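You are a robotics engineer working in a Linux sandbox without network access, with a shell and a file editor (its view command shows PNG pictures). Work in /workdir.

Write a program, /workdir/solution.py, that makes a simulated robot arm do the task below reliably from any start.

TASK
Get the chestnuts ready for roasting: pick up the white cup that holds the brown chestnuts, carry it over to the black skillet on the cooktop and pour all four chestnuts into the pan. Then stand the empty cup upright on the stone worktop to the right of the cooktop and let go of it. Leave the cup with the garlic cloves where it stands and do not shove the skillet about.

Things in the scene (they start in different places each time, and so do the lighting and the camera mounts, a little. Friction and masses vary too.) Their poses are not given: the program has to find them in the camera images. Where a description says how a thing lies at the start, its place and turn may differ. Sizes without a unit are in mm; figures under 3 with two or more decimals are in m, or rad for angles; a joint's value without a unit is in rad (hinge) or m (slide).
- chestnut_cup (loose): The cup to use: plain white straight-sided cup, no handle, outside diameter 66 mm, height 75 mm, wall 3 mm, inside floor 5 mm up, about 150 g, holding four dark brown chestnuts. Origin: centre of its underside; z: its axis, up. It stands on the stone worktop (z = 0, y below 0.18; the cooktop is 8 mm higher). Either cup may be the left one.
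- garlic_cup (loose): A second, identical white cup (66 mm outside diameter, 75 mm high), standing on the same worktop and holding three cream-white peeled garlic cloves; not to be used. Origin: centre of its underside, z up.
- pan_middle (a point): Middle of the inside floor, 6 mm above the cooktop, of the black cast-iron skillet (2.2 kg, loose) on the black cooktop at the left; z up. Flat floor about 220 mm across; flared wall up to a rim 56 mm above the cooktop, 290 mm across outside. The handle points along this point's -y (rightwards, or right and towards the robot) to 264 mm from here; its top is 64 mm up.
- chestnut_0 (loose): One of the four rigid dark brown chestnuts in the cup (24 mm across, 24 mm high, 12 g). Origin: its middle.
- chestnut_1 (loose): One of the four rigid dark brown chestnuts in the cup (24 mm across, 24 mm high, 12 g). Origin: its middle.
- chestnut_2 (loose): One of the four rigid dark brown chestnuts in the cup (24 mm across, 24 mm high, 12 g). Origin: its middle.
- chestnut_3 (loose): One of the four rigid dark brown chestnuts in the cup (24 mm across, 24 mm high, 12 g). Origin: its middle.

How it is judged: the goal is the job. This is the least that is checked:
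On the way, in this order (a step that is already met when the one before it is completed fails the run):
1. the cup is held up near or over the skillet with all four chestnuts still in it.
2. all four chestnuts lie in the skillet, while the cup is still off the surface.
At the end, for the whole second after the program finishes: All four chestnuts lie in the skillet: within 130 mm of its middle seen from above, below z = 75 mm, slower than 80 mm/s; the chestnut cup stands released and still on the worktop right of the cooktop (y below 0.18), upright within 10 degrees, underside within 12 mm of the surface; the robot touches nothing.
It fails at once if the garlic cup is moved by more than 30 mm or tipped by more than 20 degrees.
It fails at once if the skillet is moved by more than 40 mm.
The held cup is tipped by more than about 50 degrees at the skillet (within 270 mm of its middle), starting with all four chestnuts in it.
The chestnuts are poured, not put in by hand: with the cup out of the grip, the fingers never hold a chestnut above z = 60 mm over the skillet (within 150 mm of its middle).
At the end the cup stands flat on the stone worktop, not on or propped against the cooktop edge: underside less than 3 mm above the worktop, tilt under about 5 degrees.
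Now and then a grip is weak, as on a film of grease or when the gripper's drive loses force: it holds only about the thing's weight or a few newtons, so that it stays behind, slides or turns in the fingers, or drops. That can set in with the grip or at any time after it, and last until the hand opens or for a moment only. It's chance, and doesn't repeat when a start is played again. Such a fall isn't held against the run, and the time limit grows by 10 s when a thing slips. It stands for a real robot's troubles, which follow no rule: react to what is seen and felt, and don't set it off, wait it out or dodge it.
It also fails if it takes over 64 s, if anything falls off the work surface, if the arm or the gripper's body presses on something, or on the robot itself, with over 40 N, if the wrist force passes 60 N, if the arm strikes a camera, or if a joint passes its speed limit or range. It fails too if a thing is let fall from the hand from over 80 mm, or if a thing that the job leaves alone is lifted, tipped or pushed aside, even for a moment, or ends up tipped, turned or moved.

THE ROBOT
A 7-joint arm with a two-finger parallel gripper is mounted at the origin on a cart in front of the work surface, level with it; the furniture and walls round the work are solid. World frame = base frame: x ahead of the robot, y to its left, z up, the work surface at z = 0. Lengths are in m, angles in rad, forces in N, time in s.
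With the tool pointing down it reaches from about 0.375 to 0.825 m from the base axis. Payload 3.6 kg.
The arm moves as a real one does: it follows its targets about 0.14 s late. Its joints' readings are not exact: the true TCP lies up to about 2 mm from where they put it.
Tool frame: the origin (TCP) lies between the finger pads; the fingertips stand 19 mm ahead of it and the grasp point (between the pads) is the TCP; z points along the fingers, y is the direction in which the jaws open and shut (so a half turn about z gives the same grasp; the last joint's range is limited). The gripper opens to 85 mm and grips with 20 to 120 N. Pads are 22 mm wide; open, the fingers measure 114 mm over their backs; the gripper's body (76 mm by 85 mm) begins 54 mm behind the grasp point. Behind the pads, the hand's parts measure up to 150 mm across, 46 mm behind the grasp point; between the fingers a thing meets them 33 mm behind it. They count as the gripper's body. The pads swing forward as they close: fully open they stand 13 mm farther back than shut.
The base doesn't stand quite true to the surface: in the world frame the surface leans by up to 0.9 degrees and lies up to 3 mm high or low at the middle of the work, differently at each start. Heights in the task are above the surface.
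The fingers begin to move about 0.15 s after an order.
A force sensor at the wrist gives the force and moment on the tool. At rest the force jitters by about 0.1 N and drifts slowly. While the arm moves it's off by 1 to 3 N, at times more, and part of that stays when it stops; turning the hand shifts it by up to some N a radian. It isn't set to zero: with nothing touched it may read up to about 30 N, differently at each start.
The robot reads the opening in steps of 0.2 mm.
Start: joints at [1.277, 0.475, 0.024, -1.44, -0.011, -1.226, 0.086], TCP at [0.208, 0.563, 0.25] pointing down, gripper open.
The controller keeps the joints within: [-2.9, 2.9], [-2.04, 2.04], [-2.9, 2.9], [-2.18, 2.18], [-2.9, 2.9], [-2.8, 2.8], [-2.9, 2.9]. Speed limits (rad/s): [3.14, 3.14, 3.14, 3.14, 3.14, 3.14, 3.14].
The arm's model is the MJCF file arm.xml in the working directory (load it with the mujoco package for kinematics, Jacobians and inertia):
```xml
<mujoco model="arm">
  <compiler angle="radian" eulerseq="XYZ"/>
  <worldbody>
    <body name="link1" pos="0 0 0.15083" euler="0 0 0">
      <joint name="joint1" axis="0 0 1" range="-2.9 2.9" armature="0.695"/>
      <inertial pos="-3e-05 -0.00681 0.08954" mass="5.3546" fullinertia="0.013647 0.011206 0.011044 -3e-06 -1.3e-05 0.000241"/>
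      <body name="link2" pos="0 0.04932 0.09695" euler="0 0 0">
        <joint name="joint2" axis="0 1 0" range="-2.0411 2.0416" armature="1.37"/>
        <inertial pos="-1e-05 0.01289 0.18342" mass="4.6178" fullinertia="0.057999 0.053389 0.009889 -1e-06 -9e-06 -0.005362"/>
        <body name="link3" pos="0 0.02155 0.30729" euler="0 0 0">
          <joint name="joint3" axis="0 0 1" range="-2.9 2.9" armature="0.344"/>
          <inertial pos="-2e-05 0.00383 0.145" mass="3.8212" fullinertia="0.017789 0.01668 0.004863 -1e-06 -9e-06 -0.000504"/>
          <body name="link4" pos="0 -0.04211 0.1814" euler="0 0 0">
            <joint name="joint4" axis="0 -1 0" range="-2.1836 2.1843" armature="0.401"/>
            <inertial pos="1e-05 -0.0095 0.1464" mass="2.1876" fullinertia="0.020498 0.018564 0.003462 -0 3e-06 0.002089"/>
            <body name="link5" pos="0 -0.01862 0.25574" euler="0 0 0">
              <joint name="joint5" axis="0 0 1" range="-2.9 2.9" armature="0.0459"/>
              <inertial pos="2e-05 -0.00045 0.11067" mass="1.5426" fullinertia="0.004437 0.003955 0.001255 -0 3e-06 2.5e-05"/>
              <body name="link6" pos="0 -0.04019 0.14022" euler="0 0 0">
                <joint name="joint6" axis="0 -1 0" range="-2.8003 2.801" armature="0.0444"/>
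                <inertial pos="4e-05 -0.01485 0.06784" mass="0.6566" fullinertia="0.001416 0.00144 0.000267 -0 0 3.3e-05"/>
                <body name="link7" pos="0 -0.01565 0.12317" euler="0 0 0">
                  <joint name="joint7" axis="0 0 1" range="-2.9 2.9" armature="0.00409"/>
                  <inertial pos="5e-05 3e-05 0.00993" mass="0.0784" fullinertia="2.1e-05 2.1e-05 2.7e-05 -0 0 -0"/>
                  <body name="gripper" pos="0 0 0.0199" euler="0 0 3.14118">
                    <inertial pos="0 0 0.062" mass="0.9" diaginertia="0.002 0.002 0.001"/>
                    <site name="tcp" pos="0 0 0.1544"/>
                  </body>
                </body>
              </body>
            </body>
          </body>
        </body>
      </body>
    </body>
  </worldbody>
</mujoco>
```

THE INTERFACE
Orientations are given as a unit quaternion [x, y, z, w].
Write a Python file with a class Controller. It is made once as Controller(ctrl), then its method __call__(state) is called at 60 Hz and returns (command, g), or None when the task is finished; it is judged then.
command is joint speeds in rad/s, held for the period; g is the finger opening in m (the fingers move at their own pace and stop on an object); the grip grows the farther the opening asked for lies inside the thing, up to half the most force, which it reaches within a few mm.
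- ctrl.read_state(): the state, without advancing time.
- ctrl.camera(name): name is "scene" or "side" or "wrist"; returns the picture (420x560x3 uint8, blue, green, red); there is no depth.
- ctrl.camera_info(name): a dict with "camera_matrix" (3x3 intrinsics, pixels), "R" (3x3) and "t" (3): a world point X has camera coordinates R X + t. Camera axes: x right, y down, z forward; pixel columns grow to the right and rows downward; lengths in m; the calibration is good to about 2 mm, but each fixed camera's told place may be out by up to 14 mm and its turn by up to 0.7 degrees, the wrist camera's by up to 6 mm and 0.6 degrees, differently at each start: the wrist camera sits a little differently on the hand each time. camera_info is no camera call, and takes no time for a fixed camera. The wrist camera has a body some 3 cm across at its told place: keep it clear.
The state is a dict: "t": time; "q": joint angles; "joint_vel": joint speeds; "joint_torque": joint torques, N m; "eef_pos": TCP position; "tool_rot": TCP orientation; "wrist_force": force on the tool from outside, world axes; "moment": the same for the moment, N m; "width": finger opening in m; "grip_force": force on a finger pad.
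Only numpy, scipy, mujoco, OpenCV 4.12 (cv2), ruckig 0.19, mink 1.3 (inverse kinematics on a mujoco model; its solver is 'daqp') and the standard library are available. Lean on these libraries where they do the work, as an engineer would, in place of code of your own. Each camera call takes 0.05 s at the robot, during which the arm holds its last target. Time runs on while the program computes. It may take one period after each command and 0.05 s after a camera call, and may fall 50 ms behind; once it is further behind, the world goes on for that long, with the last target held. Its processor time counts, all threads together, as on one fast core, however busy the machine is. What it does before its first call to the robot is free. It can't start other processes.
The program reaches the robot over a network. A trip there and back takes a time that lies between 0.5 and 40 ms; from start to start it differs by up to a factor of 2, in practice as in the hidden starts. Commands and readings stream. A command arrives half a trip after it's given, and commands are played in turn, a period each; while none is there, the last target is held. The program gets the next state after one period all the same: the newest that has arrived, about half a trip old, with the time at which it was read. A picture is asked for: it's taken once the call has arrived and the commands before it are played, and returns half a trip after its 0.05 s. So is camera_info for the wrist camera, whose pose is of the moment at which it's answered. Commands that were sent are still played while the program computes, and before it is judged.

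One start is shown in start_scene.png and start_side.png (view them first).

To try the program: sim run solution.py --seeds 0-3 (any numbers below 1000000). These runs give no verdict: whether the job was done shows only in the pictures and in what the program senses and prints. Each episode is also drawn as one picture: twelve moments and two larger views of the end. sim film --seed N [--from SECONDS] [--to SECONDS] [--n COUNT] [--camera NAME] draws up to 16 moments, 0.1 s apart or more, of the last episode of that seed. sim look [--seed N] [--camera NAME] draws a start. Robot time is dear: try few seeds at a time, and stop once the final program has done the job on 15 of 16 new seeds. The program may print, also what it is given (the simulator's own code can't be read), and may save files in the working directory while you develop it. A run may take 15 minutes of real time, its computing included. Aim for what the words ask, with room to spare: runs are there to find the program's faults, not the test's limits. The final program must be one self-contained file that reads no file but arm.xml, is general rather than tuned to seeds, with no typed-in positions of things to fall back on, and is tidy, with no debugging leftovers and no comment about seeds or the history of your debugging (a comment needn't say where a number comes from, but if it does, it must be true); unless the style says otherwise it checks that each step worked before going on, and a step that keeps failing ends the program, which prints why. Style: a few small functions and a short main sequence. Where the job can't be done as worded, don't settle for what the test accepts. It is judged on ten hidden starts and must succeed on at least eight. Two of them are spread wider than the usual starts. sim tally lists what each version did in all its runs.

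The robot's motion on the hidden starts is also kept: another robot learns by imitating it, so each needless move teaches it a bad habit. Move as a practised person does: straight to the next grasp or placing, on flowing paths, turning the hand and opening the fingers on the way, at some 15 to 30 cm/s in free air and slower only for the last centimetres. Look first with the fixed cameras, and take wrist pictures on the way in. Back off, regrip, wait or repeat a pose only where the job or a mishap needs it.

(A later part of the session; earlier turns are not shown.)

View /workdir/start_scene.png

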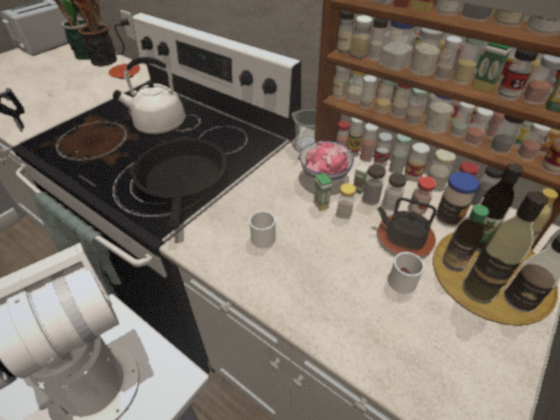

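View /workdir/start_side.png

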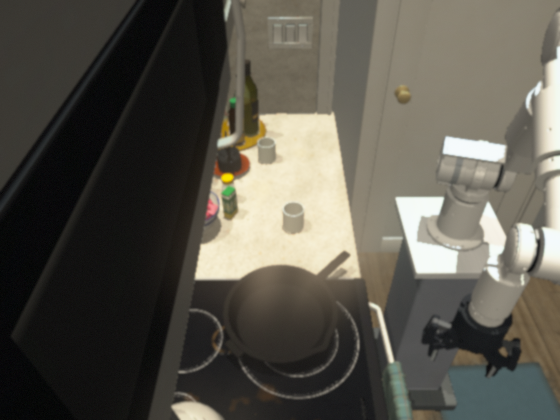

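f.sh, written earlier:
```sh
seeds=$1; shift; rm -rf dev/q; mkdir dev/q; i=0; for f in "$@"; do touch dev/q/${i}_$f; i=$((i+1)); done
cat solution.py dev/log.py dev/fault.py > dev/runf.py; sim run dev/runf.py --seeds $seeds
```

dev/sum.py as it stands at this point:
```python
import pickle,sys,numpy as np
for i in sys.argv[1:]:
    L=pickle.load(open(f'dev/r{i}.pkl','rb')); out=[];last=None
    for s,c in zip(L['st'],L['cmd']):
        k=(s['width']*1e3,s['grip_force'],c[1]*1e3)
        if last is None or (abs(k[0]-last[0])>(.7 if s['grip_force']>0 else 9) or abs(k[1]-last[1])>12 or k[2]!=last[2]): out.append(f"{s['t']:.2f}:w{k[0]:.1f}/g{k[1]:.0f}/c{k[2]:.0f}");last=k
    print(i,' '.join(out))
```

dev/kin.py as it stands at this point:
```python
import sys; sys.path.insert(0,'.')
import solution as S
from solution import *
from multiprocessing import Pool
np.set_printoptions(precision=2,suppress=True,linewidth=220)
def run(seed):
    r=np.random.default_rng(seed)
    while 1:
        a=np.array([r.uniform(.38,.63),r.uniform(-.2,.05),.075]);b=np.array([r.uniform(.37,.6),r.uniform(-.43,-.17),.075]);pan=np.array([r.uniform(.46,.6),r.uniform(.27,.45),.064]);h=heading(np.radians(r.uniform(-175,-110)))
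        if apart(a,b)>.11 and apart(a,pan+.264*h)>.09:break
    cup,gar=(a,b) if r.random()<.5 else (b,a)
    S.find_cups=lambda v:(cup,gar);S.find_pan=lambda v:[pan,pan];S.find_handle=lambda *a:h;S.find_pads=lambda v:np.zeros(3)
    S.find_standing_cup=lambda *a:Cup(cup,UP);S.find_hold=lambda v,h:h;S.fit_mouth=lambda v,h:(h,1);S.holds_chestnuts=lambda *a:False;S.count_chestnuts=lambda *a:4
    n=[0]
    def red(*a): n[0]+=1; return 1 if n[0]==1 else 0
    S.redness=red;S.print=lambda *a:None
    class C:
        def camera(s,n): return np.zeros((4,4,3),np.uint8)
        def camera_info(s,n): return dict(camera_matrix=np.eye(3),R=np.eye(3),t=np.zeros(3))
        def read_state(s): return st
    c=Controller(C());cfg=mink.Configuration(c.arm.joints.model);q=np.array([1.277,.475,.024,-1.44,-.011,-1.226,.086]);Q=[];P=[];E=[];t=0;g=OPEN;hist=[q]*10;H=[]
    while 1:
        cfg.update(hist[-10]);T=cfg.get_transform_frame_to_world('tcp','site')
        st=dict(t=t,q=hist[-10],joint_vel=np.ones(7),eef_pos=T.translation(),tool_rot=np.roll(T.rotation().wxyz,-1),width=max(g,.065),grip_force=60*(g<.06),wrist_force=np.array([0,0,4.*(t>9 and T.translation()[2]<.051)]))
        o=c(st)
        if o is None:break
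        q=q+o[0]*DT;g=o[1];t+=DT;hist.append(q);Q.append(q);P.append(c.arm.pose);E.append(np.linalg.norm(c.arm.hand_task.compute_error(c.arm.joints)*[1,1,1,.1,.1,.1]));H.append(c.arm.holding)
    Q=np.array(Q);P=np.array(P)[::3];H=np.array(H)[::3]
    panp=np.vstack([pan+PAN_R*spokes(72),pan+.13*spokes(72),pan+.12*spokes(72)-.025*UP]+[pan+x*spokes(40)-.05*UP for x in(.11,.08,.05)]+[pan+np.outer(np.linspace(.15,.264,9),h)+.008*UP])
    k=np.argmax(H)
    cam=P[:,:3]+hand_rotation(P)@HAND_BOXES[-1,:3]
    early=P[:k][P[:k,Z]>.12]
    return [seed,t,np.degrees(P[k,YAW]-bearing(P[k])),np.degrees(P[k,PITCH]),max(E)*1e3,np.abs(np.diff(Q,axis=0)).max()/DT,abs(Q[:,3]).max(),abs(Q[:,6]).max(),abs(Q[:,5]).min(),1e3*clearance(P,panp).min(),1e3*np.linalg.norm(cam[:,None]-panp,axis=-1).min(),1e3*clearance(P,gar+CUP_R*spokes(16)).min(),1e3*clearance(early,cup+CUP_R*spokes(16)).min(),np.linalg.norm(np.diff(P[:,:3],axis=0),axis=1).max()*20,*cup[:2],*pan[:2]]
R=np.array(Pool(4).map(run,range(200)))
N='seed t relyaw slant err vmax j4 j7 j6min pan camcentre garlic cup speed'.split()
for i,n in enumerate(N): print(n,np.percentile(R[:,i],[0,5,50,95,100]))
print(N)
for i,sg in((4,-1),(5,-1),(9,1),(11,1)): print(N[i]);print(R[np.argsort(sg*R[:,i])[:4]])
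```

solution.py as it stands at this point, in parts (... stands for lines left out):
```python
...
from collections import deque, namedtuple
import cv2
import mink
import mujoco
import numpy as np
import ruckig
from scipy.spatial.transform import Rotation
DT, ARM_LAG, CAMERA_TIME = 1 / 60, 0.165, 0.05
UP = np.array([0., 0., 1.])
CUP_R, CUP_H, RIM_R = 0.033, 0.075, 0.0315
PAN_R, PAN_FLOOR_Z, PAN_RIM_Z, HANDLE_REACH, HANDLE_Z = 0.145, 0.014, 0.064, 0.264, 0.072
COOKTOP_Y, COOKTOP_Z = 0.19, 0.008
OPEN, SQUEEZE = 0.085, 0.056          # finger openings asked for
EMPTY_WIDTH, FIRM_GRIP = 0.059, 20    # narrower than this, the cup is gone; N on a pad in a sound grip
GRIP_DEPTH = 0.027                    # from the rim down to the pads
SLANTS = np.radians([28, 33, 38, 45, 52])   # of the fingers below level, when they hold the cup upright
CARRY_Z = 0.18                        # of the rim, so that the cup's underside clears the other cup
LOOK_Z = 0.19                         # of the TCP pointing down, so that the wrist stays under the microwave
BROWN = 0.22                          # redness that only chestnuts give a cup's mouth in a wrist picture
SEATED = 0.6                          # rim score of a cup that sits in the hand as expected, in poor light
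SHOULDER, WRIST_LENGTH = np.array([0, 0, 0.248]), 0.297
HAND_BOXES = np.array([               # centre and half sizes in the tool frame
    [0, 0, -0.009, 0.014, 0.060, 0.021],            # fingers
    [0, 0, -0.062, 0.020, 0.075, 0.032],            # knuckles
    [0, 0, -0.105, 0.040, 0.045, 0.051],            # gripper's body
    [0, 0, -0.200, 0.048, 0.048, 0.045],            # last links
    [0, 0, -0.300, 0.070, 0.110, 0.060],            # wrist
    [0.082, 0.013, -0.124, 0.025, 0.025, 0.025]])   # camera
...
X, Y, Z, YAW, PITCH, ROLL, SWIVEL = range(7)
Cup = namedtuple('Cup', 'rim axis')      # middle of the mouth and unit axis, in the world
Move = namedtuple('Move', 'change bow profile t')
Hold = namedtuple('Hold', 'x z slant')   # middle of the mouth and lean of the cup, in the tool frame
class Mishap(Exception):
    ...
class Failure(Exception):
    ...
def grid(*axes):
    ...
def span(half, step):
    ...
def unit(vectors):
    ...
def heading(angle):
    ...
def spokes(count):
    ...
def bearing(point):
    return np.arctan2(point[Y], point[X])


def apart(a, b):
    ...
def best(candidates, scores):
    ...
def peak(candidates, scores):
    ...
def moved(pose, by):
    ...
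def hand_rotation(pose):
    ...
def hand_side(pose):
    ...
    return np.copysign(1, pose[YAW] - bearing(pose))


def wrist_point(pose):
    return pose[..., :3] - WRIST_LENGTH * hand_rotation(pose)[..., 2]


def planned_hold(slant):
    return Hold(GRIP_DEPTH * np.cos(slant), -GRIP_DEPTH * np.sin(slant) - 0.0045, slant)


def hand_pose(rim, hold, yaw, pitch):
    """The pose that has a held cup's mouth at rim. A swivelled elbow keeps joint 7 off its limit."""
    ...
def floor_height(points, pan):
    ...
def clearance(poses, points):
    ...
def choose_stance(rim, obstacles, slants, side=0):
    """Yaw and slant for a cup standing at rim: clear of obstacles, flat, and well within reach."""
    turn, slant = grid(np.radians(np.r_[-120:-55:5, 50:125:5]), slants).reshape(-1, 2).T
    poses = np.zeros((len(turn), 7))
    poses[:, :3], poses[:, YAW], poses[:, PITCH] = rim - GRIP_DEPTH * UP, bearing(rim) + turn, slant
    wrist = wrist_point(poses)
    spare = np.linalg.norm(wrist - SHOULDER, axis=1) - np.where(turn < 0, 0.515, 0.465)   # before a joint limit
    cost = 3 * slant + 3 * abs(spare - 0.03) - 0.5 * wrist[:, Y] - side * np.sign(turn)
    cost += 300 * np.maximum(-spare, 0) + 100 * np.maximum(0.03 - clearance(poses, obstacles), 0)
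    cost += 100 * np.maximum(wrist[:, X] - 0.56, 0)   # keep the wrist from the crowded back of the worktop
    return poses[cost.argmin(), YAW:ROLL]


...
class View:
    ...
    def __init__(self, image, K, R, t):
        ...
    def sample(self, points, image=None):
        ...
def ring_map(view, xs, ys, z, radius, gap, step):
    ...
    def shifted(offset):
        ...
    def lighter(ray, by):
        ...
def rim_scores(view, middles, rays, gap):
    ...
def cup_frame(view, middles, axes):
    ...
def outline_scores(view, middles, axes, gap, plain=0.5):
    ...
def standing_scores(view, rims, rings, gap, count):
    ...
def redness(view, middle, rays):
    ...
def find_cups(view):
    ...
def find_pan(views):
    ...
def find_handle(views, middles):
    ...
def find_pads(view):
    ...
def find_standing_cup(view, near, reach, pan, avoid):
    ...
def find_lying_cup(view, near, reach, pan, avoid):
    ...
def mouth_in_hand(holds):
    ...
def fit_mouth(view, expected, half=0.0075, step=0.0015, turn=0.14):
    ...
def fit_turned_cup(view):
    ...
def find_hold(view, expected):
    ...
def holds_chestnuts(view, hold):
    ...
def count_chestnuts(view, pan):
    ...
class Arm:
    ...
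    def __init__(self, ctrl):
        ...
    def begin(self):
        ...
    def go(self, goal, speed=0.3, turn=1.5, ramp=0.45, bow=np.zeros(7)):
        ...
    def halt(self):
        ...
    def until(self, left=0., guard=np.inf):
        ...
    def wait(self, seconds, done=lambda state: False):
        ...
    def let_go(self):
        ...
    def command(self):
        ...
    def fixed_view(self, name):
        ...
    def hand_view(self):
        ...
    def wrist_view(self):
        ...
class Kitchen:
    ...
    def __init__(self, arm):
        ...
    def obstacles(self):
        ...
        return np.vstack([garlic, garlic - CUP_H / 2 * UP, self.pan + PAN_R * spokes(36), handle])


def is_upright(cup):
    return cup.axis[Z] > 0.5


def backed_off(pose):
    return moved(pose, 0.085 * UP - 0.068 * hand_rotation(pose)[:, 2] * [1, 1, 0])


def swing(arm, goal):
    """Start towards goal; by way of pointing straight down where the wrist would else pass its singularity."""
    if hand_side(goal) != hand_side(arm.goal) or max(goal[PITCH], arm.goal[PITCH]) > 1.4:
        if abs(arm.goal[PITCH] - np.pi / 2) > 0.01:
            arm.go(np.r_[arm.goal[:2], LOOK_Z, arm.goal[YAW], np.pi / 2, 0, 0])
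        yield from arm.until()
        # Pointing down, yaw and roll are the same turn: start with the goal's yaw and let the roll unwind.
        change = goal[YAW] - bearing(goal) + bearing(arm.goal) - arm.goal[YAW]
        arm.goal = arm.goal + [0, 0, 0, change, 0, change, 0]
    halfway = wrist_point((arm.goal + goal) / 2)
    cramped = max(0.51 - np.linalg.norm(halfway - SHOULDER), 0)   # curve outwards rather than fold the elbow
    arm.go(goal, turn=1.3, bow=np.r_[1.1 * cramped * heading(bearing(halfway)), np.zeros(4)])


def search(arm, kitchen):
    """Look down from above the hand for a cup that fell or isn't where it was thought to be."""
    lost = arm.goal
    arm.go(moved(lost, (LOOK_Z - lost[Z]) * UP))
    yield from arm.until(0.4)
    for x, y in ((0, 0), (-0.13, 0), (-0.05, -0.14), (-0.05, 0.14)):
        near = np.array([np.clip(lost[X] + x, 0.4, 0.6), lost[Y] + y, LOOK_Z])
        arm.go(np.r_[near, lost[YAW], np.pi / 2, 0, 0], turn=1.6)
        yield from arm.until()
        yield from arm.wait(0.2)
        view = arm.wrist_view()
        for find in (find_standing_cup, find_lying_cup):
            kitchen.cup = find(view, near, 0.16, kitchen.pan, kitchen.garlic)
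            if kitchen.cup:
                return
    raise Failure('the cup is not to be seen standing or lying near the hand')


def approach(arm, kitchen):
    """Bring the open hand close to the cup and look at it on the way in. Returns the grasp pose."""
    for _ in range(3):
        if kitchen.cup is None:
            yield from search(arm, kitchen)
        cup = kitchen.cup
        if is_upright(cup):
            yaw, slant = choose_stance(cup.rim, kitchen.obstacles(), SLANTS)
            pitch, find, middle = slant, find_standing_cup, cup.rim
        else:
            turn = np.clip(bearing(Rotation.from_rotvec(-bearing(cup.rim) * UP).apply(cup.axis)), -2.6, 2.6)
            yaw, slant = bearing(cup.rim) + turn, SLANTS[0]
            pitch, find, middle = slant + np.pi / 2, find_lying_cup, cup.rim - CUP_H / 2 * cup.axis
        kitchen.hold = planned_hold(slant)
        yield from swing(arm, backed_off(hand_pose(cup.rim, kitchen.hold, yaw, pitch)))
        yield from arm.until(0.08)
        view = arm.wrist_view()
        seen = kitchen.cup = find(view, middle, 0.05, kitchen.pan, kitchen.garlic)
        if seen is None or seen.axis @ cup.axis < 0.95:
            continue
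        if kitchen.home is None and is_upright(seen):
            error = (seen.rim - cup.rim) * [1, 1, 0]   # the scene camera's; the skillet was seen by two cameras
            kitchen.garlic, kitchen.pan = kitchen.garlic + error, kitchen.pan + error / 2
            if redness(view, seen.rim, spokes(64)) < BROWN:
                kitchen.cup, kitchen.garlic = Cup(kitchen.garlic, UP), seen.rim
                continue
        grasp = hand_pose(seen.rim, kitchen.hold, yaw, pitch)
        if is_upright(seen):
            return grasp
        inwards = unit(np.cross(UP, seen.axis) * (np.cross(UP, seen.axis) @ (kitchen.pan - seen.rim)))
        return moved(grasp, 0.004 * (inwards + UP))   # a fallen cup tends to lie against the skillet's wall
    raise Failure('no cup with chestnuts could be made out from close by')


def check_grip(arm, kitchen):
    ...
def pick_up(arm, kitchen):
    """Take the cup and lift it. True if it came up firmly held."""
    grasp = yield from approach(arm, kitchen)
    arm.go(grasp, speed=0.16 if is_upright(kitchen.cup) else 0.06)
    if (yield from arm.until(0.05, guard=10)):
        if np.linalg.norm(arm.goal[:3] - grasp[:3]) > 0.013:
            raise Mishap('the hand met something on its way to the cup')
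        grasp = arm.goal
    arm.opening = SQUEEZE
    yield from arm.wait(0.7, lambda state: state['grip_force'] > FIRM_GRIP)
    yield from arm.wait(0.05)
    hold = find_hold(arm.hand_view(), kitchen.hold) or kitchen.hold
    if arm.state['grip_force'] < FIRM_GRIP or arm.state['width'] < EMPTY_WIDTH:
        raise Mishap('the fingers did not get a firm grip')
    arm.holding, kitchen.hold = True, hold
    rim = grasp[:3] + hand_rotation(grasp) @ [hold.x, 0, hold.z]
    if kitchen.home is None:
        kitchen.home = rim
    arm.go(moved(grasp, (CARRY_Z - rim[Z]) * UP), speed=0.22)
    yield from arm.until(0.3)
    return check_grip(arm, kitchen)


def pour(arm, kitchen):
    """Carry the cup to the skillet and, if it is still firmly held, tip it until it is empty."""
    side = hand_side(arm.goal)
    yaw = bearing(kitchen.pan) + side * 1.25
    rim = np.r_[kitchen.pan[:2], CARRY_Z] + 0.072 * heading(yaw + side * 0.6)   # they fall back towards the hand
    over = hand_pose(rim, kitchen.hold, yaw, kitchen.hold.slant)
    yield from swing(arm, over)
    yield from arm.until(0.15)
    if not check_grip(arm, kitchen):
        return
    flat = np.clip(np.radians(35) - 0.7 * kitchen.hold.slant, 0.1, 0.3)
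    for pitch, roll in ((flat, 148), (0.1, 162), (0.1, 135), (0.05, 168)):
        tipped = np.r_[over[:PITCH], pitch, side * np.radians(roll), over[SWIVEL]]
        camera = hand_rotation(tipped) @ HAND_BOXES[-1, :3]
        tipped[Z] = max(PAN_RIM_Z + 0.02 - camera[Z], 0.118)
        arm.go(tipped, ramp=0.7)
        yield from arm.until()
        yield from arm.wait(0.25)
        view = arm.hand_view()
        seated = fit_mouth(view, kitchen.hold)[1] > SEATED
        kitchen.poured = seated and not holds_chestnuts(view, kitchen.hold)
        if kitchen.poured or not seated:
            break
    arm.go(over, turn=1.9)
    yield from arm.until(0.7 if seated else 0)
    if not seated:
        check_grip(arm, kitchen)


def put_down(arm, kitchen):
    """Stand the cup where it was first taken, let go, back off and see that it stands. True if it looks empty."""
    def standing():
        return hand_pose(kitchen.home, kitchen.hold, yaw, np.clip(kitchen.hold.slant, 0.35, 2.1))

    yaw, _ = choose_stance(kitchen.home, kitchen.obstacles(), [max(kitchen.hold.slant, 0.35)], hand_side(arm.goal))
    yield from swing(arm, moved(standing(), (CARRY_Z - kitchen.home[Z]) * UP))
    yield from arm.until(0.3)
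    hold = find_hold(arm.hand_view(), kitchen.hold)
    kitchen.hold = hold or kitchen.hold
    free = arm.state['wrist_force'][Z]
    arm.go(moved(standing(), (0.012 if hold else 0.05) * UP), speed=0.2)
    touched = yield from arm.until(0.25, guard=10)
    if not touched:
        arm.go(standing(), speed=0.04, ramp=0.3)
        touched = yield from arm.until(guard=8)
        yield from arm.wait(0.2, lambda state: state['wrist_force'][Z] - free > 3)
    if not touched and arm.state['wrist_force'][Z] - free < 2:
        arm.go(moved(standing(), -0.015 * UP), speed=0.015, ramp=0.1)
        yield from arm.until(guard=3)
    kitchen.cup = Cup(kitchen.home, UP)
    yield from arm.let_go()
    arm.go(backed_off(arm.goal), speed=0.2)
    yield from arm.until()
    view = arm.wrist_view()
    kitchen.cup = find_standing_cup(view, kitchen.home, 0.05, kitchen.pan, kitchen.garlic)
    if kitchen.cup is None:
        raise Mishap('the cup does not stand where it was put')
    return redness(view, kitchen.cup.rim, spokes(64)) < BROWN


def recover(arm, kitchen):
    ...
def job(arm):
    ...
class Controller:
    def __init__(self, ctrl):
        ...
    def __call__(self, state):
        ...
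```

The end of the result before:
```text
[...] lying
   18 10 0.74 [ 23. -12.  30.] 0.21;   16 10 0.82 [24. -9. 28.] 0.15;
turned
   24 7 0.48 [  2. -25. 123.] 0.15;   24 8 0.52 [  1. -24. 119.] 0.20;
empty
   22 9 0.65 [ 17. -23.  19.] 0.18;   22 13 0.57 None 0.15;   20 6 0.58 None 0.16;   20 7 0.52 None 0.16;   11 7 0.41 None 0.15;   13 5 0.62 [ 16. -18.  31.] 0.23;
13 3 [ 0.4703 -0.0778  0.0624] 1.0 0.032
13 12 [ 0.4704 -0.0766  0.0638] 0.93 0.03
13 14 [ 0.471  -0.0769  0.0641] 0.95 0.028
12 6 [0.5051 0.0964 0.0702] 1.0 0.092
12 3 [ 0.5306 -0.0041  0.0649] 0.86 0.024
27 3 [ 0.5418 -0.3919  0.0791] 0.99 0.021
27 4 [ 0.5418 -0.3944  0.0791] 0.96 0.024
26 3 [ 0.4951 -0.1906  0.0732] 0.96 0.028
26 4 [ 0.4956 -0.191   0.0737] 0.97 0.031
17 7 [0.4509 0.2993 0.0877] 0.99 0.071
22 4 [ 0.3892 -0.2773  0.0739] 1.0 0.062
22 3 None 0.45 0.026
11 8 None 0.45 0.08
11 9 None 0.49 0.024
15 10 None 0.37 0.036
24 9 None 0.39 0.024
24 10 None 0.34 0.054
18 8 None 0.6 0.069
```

```bash
cd /workdir; cat > dev/sp.py <<'E'
import pickle,sys,numpy as np,cv2
from scipy.spatial.transform import Rotation as Ro
ims=[]
for i in sys.argv[1:]:
    L=pickle.load(open(f'dev/r{i}.pkl','rb'));S=L['st'];t=np.array([s['t'] for s in S]);P=np.array([s['eef_pos'] for s in S]);R=Ro.from_quat([s['tool_rot'] for s in S])
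    dt=t[3:]-t[:-3];v=np.linalg.norm(P[3:]-P[:-3],axis=1)/dt;w=(R[3:]*R[:-3].inv()).magnitude()/dt
    im=np.full((320,1900,3),255,np.uint8)
    for k in range(21): cv2.line(im,(k*70,0),(k*70,320),(220,220,220));cv2.putText(im,str(k),(k*70,12),0,.4,(0,0,0))
    for k in range(4): cv2.line(im,(0,310-k*80),(1400,310-k*80),(220,220,220))
    for y,c in((v*800,(255,0,0)),(w*100,(0,160,0)),(P[3:,2]*800,(0,0,255))): cv2.polylines(im,[np.c_[t[3:]*70,310-y].astype(np.int32)],False,c)
    cv2.polylines(im,[np.c_[1700-P[:,1]*450,300-(P[:,0]-.15)*450].astype(np.int32)],False,(0,0,0))
    ims.append(im)
cv2.imwrite('dev/t.png',np.vstack(ims))
E
python dev/sp.py 25 26 32
```

View /workdir/dev/t.png

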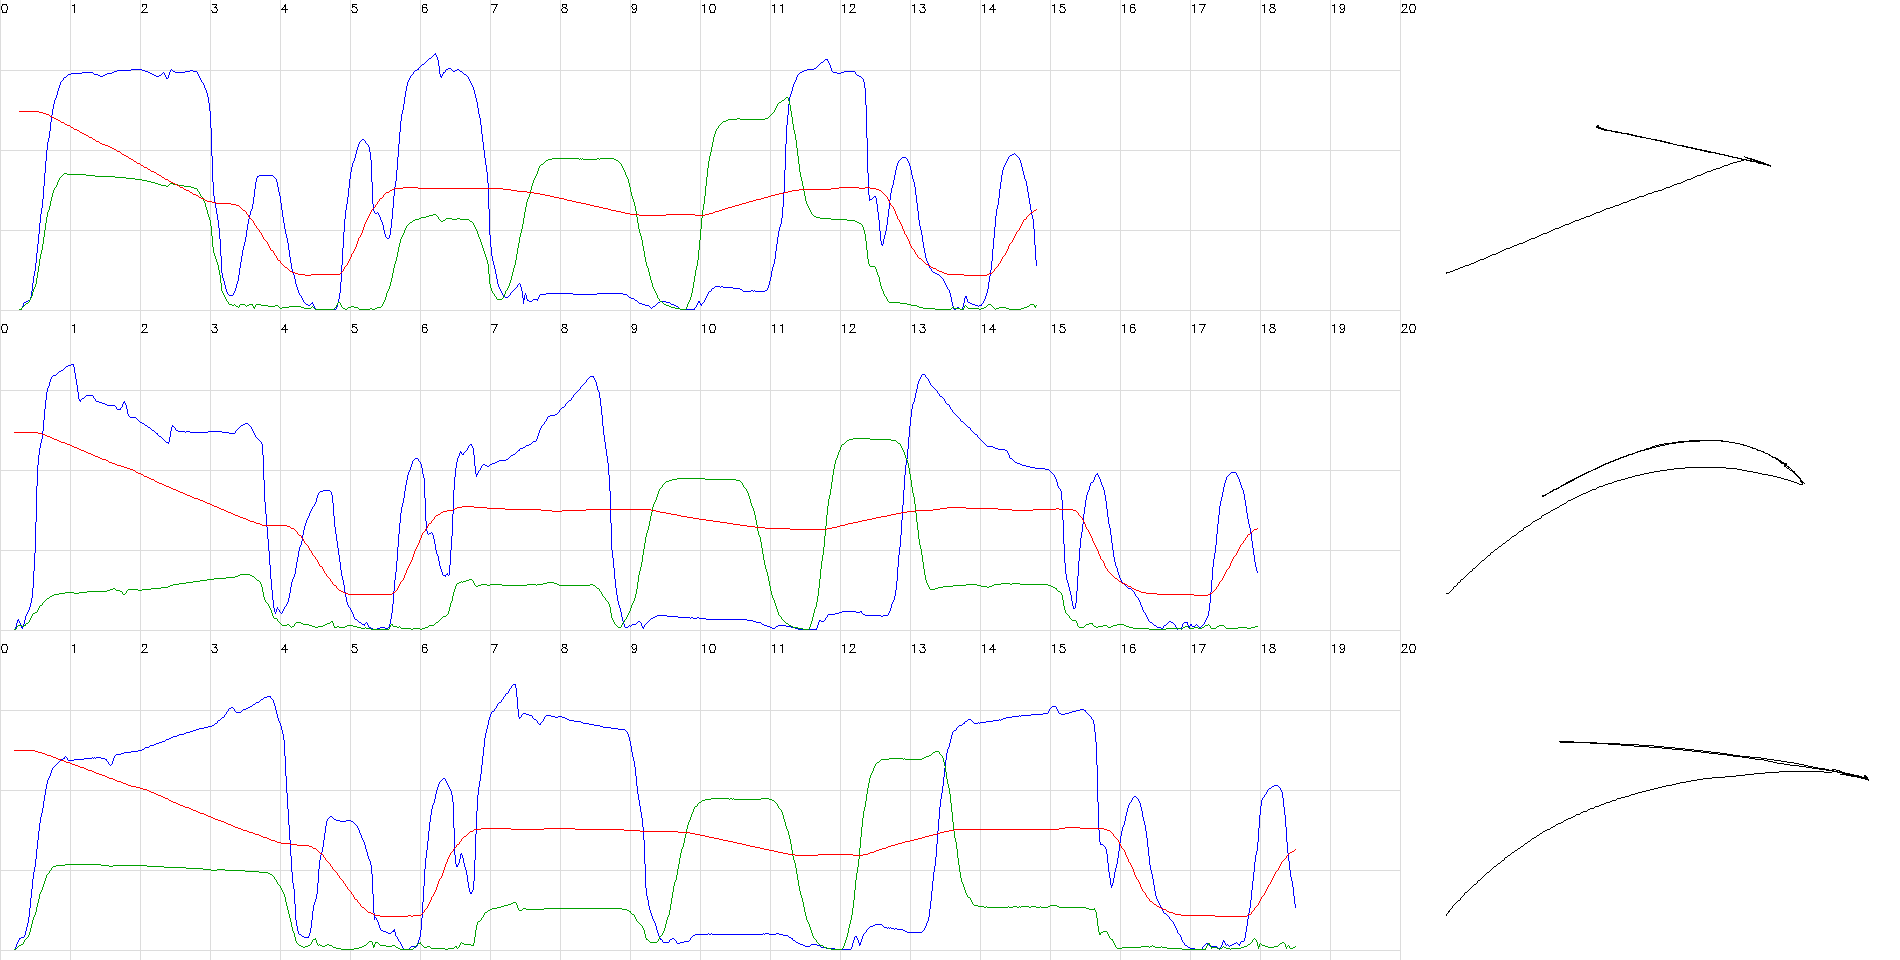

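```bash
cd /workdir; python - <<'E'
exec(open('dev/ed.py').read())
rep('''def backed_off(pose):
    return moved(pose, 0.085 * UP - 0.068 * hand_rotation(pose)[:, 2] * [1, 1, 0])''','''def backed_off(pose, share=1.):
    return moved(pose, share * (0.085 * UP - 0.068 * hand_rotation(pose)[:, 2] * [1, 1, 0]))''')
rep('''def planned_hold''','''def spare_reach(pose):
    """How much nearer the wrist may come to the shoulder before a joint is at its limit."""
    nearest = np.where(pose[..., YAW] < bearing(pose), 0.515, 0.47)
    return np.linalg.norm(wrist_point(pose) - SHOULDER, axis=-1) - nearest


def planned_hold''')
rep("np.arctan2(point[Y], point[X])","np.arctan2(point[..., Y], point[..., X])")
rep('''    wrist = wrist_point(poses)
    spare = np.linalg.norm(wrist - SHOULDER, axis=1) - np.where(turn < 0, 0.515, 0.465)   # before a joint limit
''','''    wrist, spare = wrist_point(poses), spare_reach(poses)
''')
between("    halfway = wrist_point(","\n\ndef search",'''    halfway = (arm.goal + goal) / 2
    outwards = 1.1 * max(-spare_reach(halfway), 0) * heading(bearing(wrist_point(halfway)))
    arm.go(goal, turn=1.3, bow=moved(np.zeros(7), outwards))
''')
rep('''        yield from swing(arm, backed_off(hand_pose(cup.rim, kitchen.hold, yaw, pitch)))
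        yield from arm.until(0.08)
''','''        grasp = hand_pose(cup.rim, kitchen.hold, yaw, pitch)
        yield from swing(arm, backed_off(grasp, 1.35))
        yield from arm.until(0.45)
        arm.go(backed_off(grasp, 0.7), speed=0.16)
        yield from arm.until(0.3)
''')
rep('''    arm.go(grasp, speed=0.16 if''','''    arm.go(backed_off(grasp, 0.7), ramp=0.25)   # line up before the fingers reach the rim
    arm.go(grasp, speed=0.14 if''')
rep('''speed=0.22)
    yield from arm.until(0.3)''','''speed=0.22)
    yield from arm.until(0.42)''')
rep("arm.until(0.15)","arm.until(0.3)")
rep('''    yield from arm.until(0.3)
    hold = find_hold''','''    yield from arm.until(0.42)
    hold = find_hold''')
save()
E
sed -i "s/,\*cup\[:2\],\*pan\[:2\]\]/,(P[abs(P[:,Y]+.1)<.2,X].max()-max(cup[0],.55)),*cup[:2],*pan[:2]]/; s/cup speed'/cup speed xover'/" dev/kin.py
OMP_NUM_THREADS=1 python dev/kin.py | head -15; bash dev/f.sh 111,121,128,136 | grep -v drawn; python dev/sp.py 33 34 35 36
```

View /workdir/dev/t.png

```text
seed [  0.     9.95  99.5  189.05 199.  ]
t [11.8  12.42 14.7  17.93 18.83]
relyaw [-114.49 -104.45  -64.66   74.56   99.41]
slant [28. 28. 28. 28. 33.]
err [0.03 0.03 0.05 0.06 0.06]
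vmax [1.69 1.75 1.82 1.96 2.01]
j4 [1.79 1.88 1.99 2.08 2.11]
j7 [2.45 2.53 2.72 2.81 2.83]
j6min [0.77 0.85 0.96 1.05 1.19]
pan [19.95 19.96 23.82 24.08 24.11]
camcentre [56.75 56.76 61.89 62.01 62.03]
garlic [ 19.2   26.02  60.94 289.77 375.97]
cup [30.07 31.39 33.78 36.29 36.37]
speed [0.3  0.3  0.31 0.32 0.33]
xover [-0.15 -0.09 -0.01  0.03  0.05]
seed 111: ran (20.82 s, 0.2 s of it while the program computed)
  peaks (forces smoothed over 0.04 s; joint_speed as a share of its limit): {'wrist_N': 6.45, 'joint_speed': 0.6}
  printed:
    FAULT None
      standing [ 0.5415 -0.3921  0.0794] 0.98
       mouth 0.78   mouth 0.78  hold [ 26.4594 -21.3409  23.4075]
       mouth 0.83   mouth 0.83  hold [ 25.6742 -20.2321  24.4902]
       mouth 0.87  hold [ 25.4469 -19.8134  24.5973]
       mouth 0.74   mouth 0.83   mouth 0.83  hold [ 25.7071 -20.4187  24.3557]
      standing [ 0.5447 -0.3886  0.079 ] 0.9
    The chestnuts are in the skillet and the cup stands on the worktop.
    log 35
seed 121: ran (15.47 s, 0.11 s of it while the program computed)
  peaks (forces smoothed over 0.04 s; joint_speed as a share of its limit): {'wrist_N': 6.23, 'joint_speed': 0.56}
  printed:
    FAULT None
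      standing [ 0.6385 -0.0061  0.0721] 1.0
       mouth 1.00  hold [ 25.6747 -17.5854  27.8428]
       mouth 1.00  hold [ 25.5852 -17.5771  27.9173]
       mouth 0.98  hold [ 25.4866 -17.5622  28.2511]
       mouth 0.73   mouth 0.99  hold [ 25.2928 -17.8909  29.0385]
      standing [ 0.6383 -0.0081  0.0733] 0.97
    The chestnuts are in the skillet and the cup stands on the worktop.
    log 34
seed 128: ran (15.42 s, 0.16 s of it while the program computed)
  peaks (forces smoothed over 0.04 s; joint_speed as a share of its limit): {'wrist_N': 8.06, 'joint_speed': 0.55}
  printed:
    FAULT None
      standing [ 0.4467 -0.1006  0.0712] 0.99
       mouth 1.00  hold [ 24.154  -15.9194  29.3371]
       mouth 1.00  hold [ 24.0565 -16.085   29.1994]
       mouth 1.00  hold [ 24.19   -16.3835  28.8637]
       mouth 0.69   mouth 0.96  hold [ 23.9012 -16.9014  30.6627]
      standing [ 0.4477 -0.0996  0.0719] 0.94
    The chestnuts are in the skillet and the cup stands on the worktop.
    log 33
seed 136: ran (18.93 s, 0.06 s of it while the program computed)
  peaks (forces smoothed over 0.04 s; joint_speed as a share of its limit): {'wrist_N': 6.12, 'joint_speed': 0.57}
  printed:
    FAULT None
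      standing [ 0.5929 -0.2281  0.0724] 1.0
       mouth 0.99  hold [ 24.9838 -20.1917  26.994 ]
       mouth 1.00  hold [ 24.7256 -20.2469  27.8841]
       mouth 0.99  hold [ 24.7696 -19.9254  27.1442]
       mouth 0.95   mouth 0.93  hold [ 24.1989 -20.5215  29.8737]
      standing [ 0.5896 -0.2304  0.0739] 0.92
    The chestnuts are in the skillet and the cup stands on the worktop.
    log 36
4 run
```

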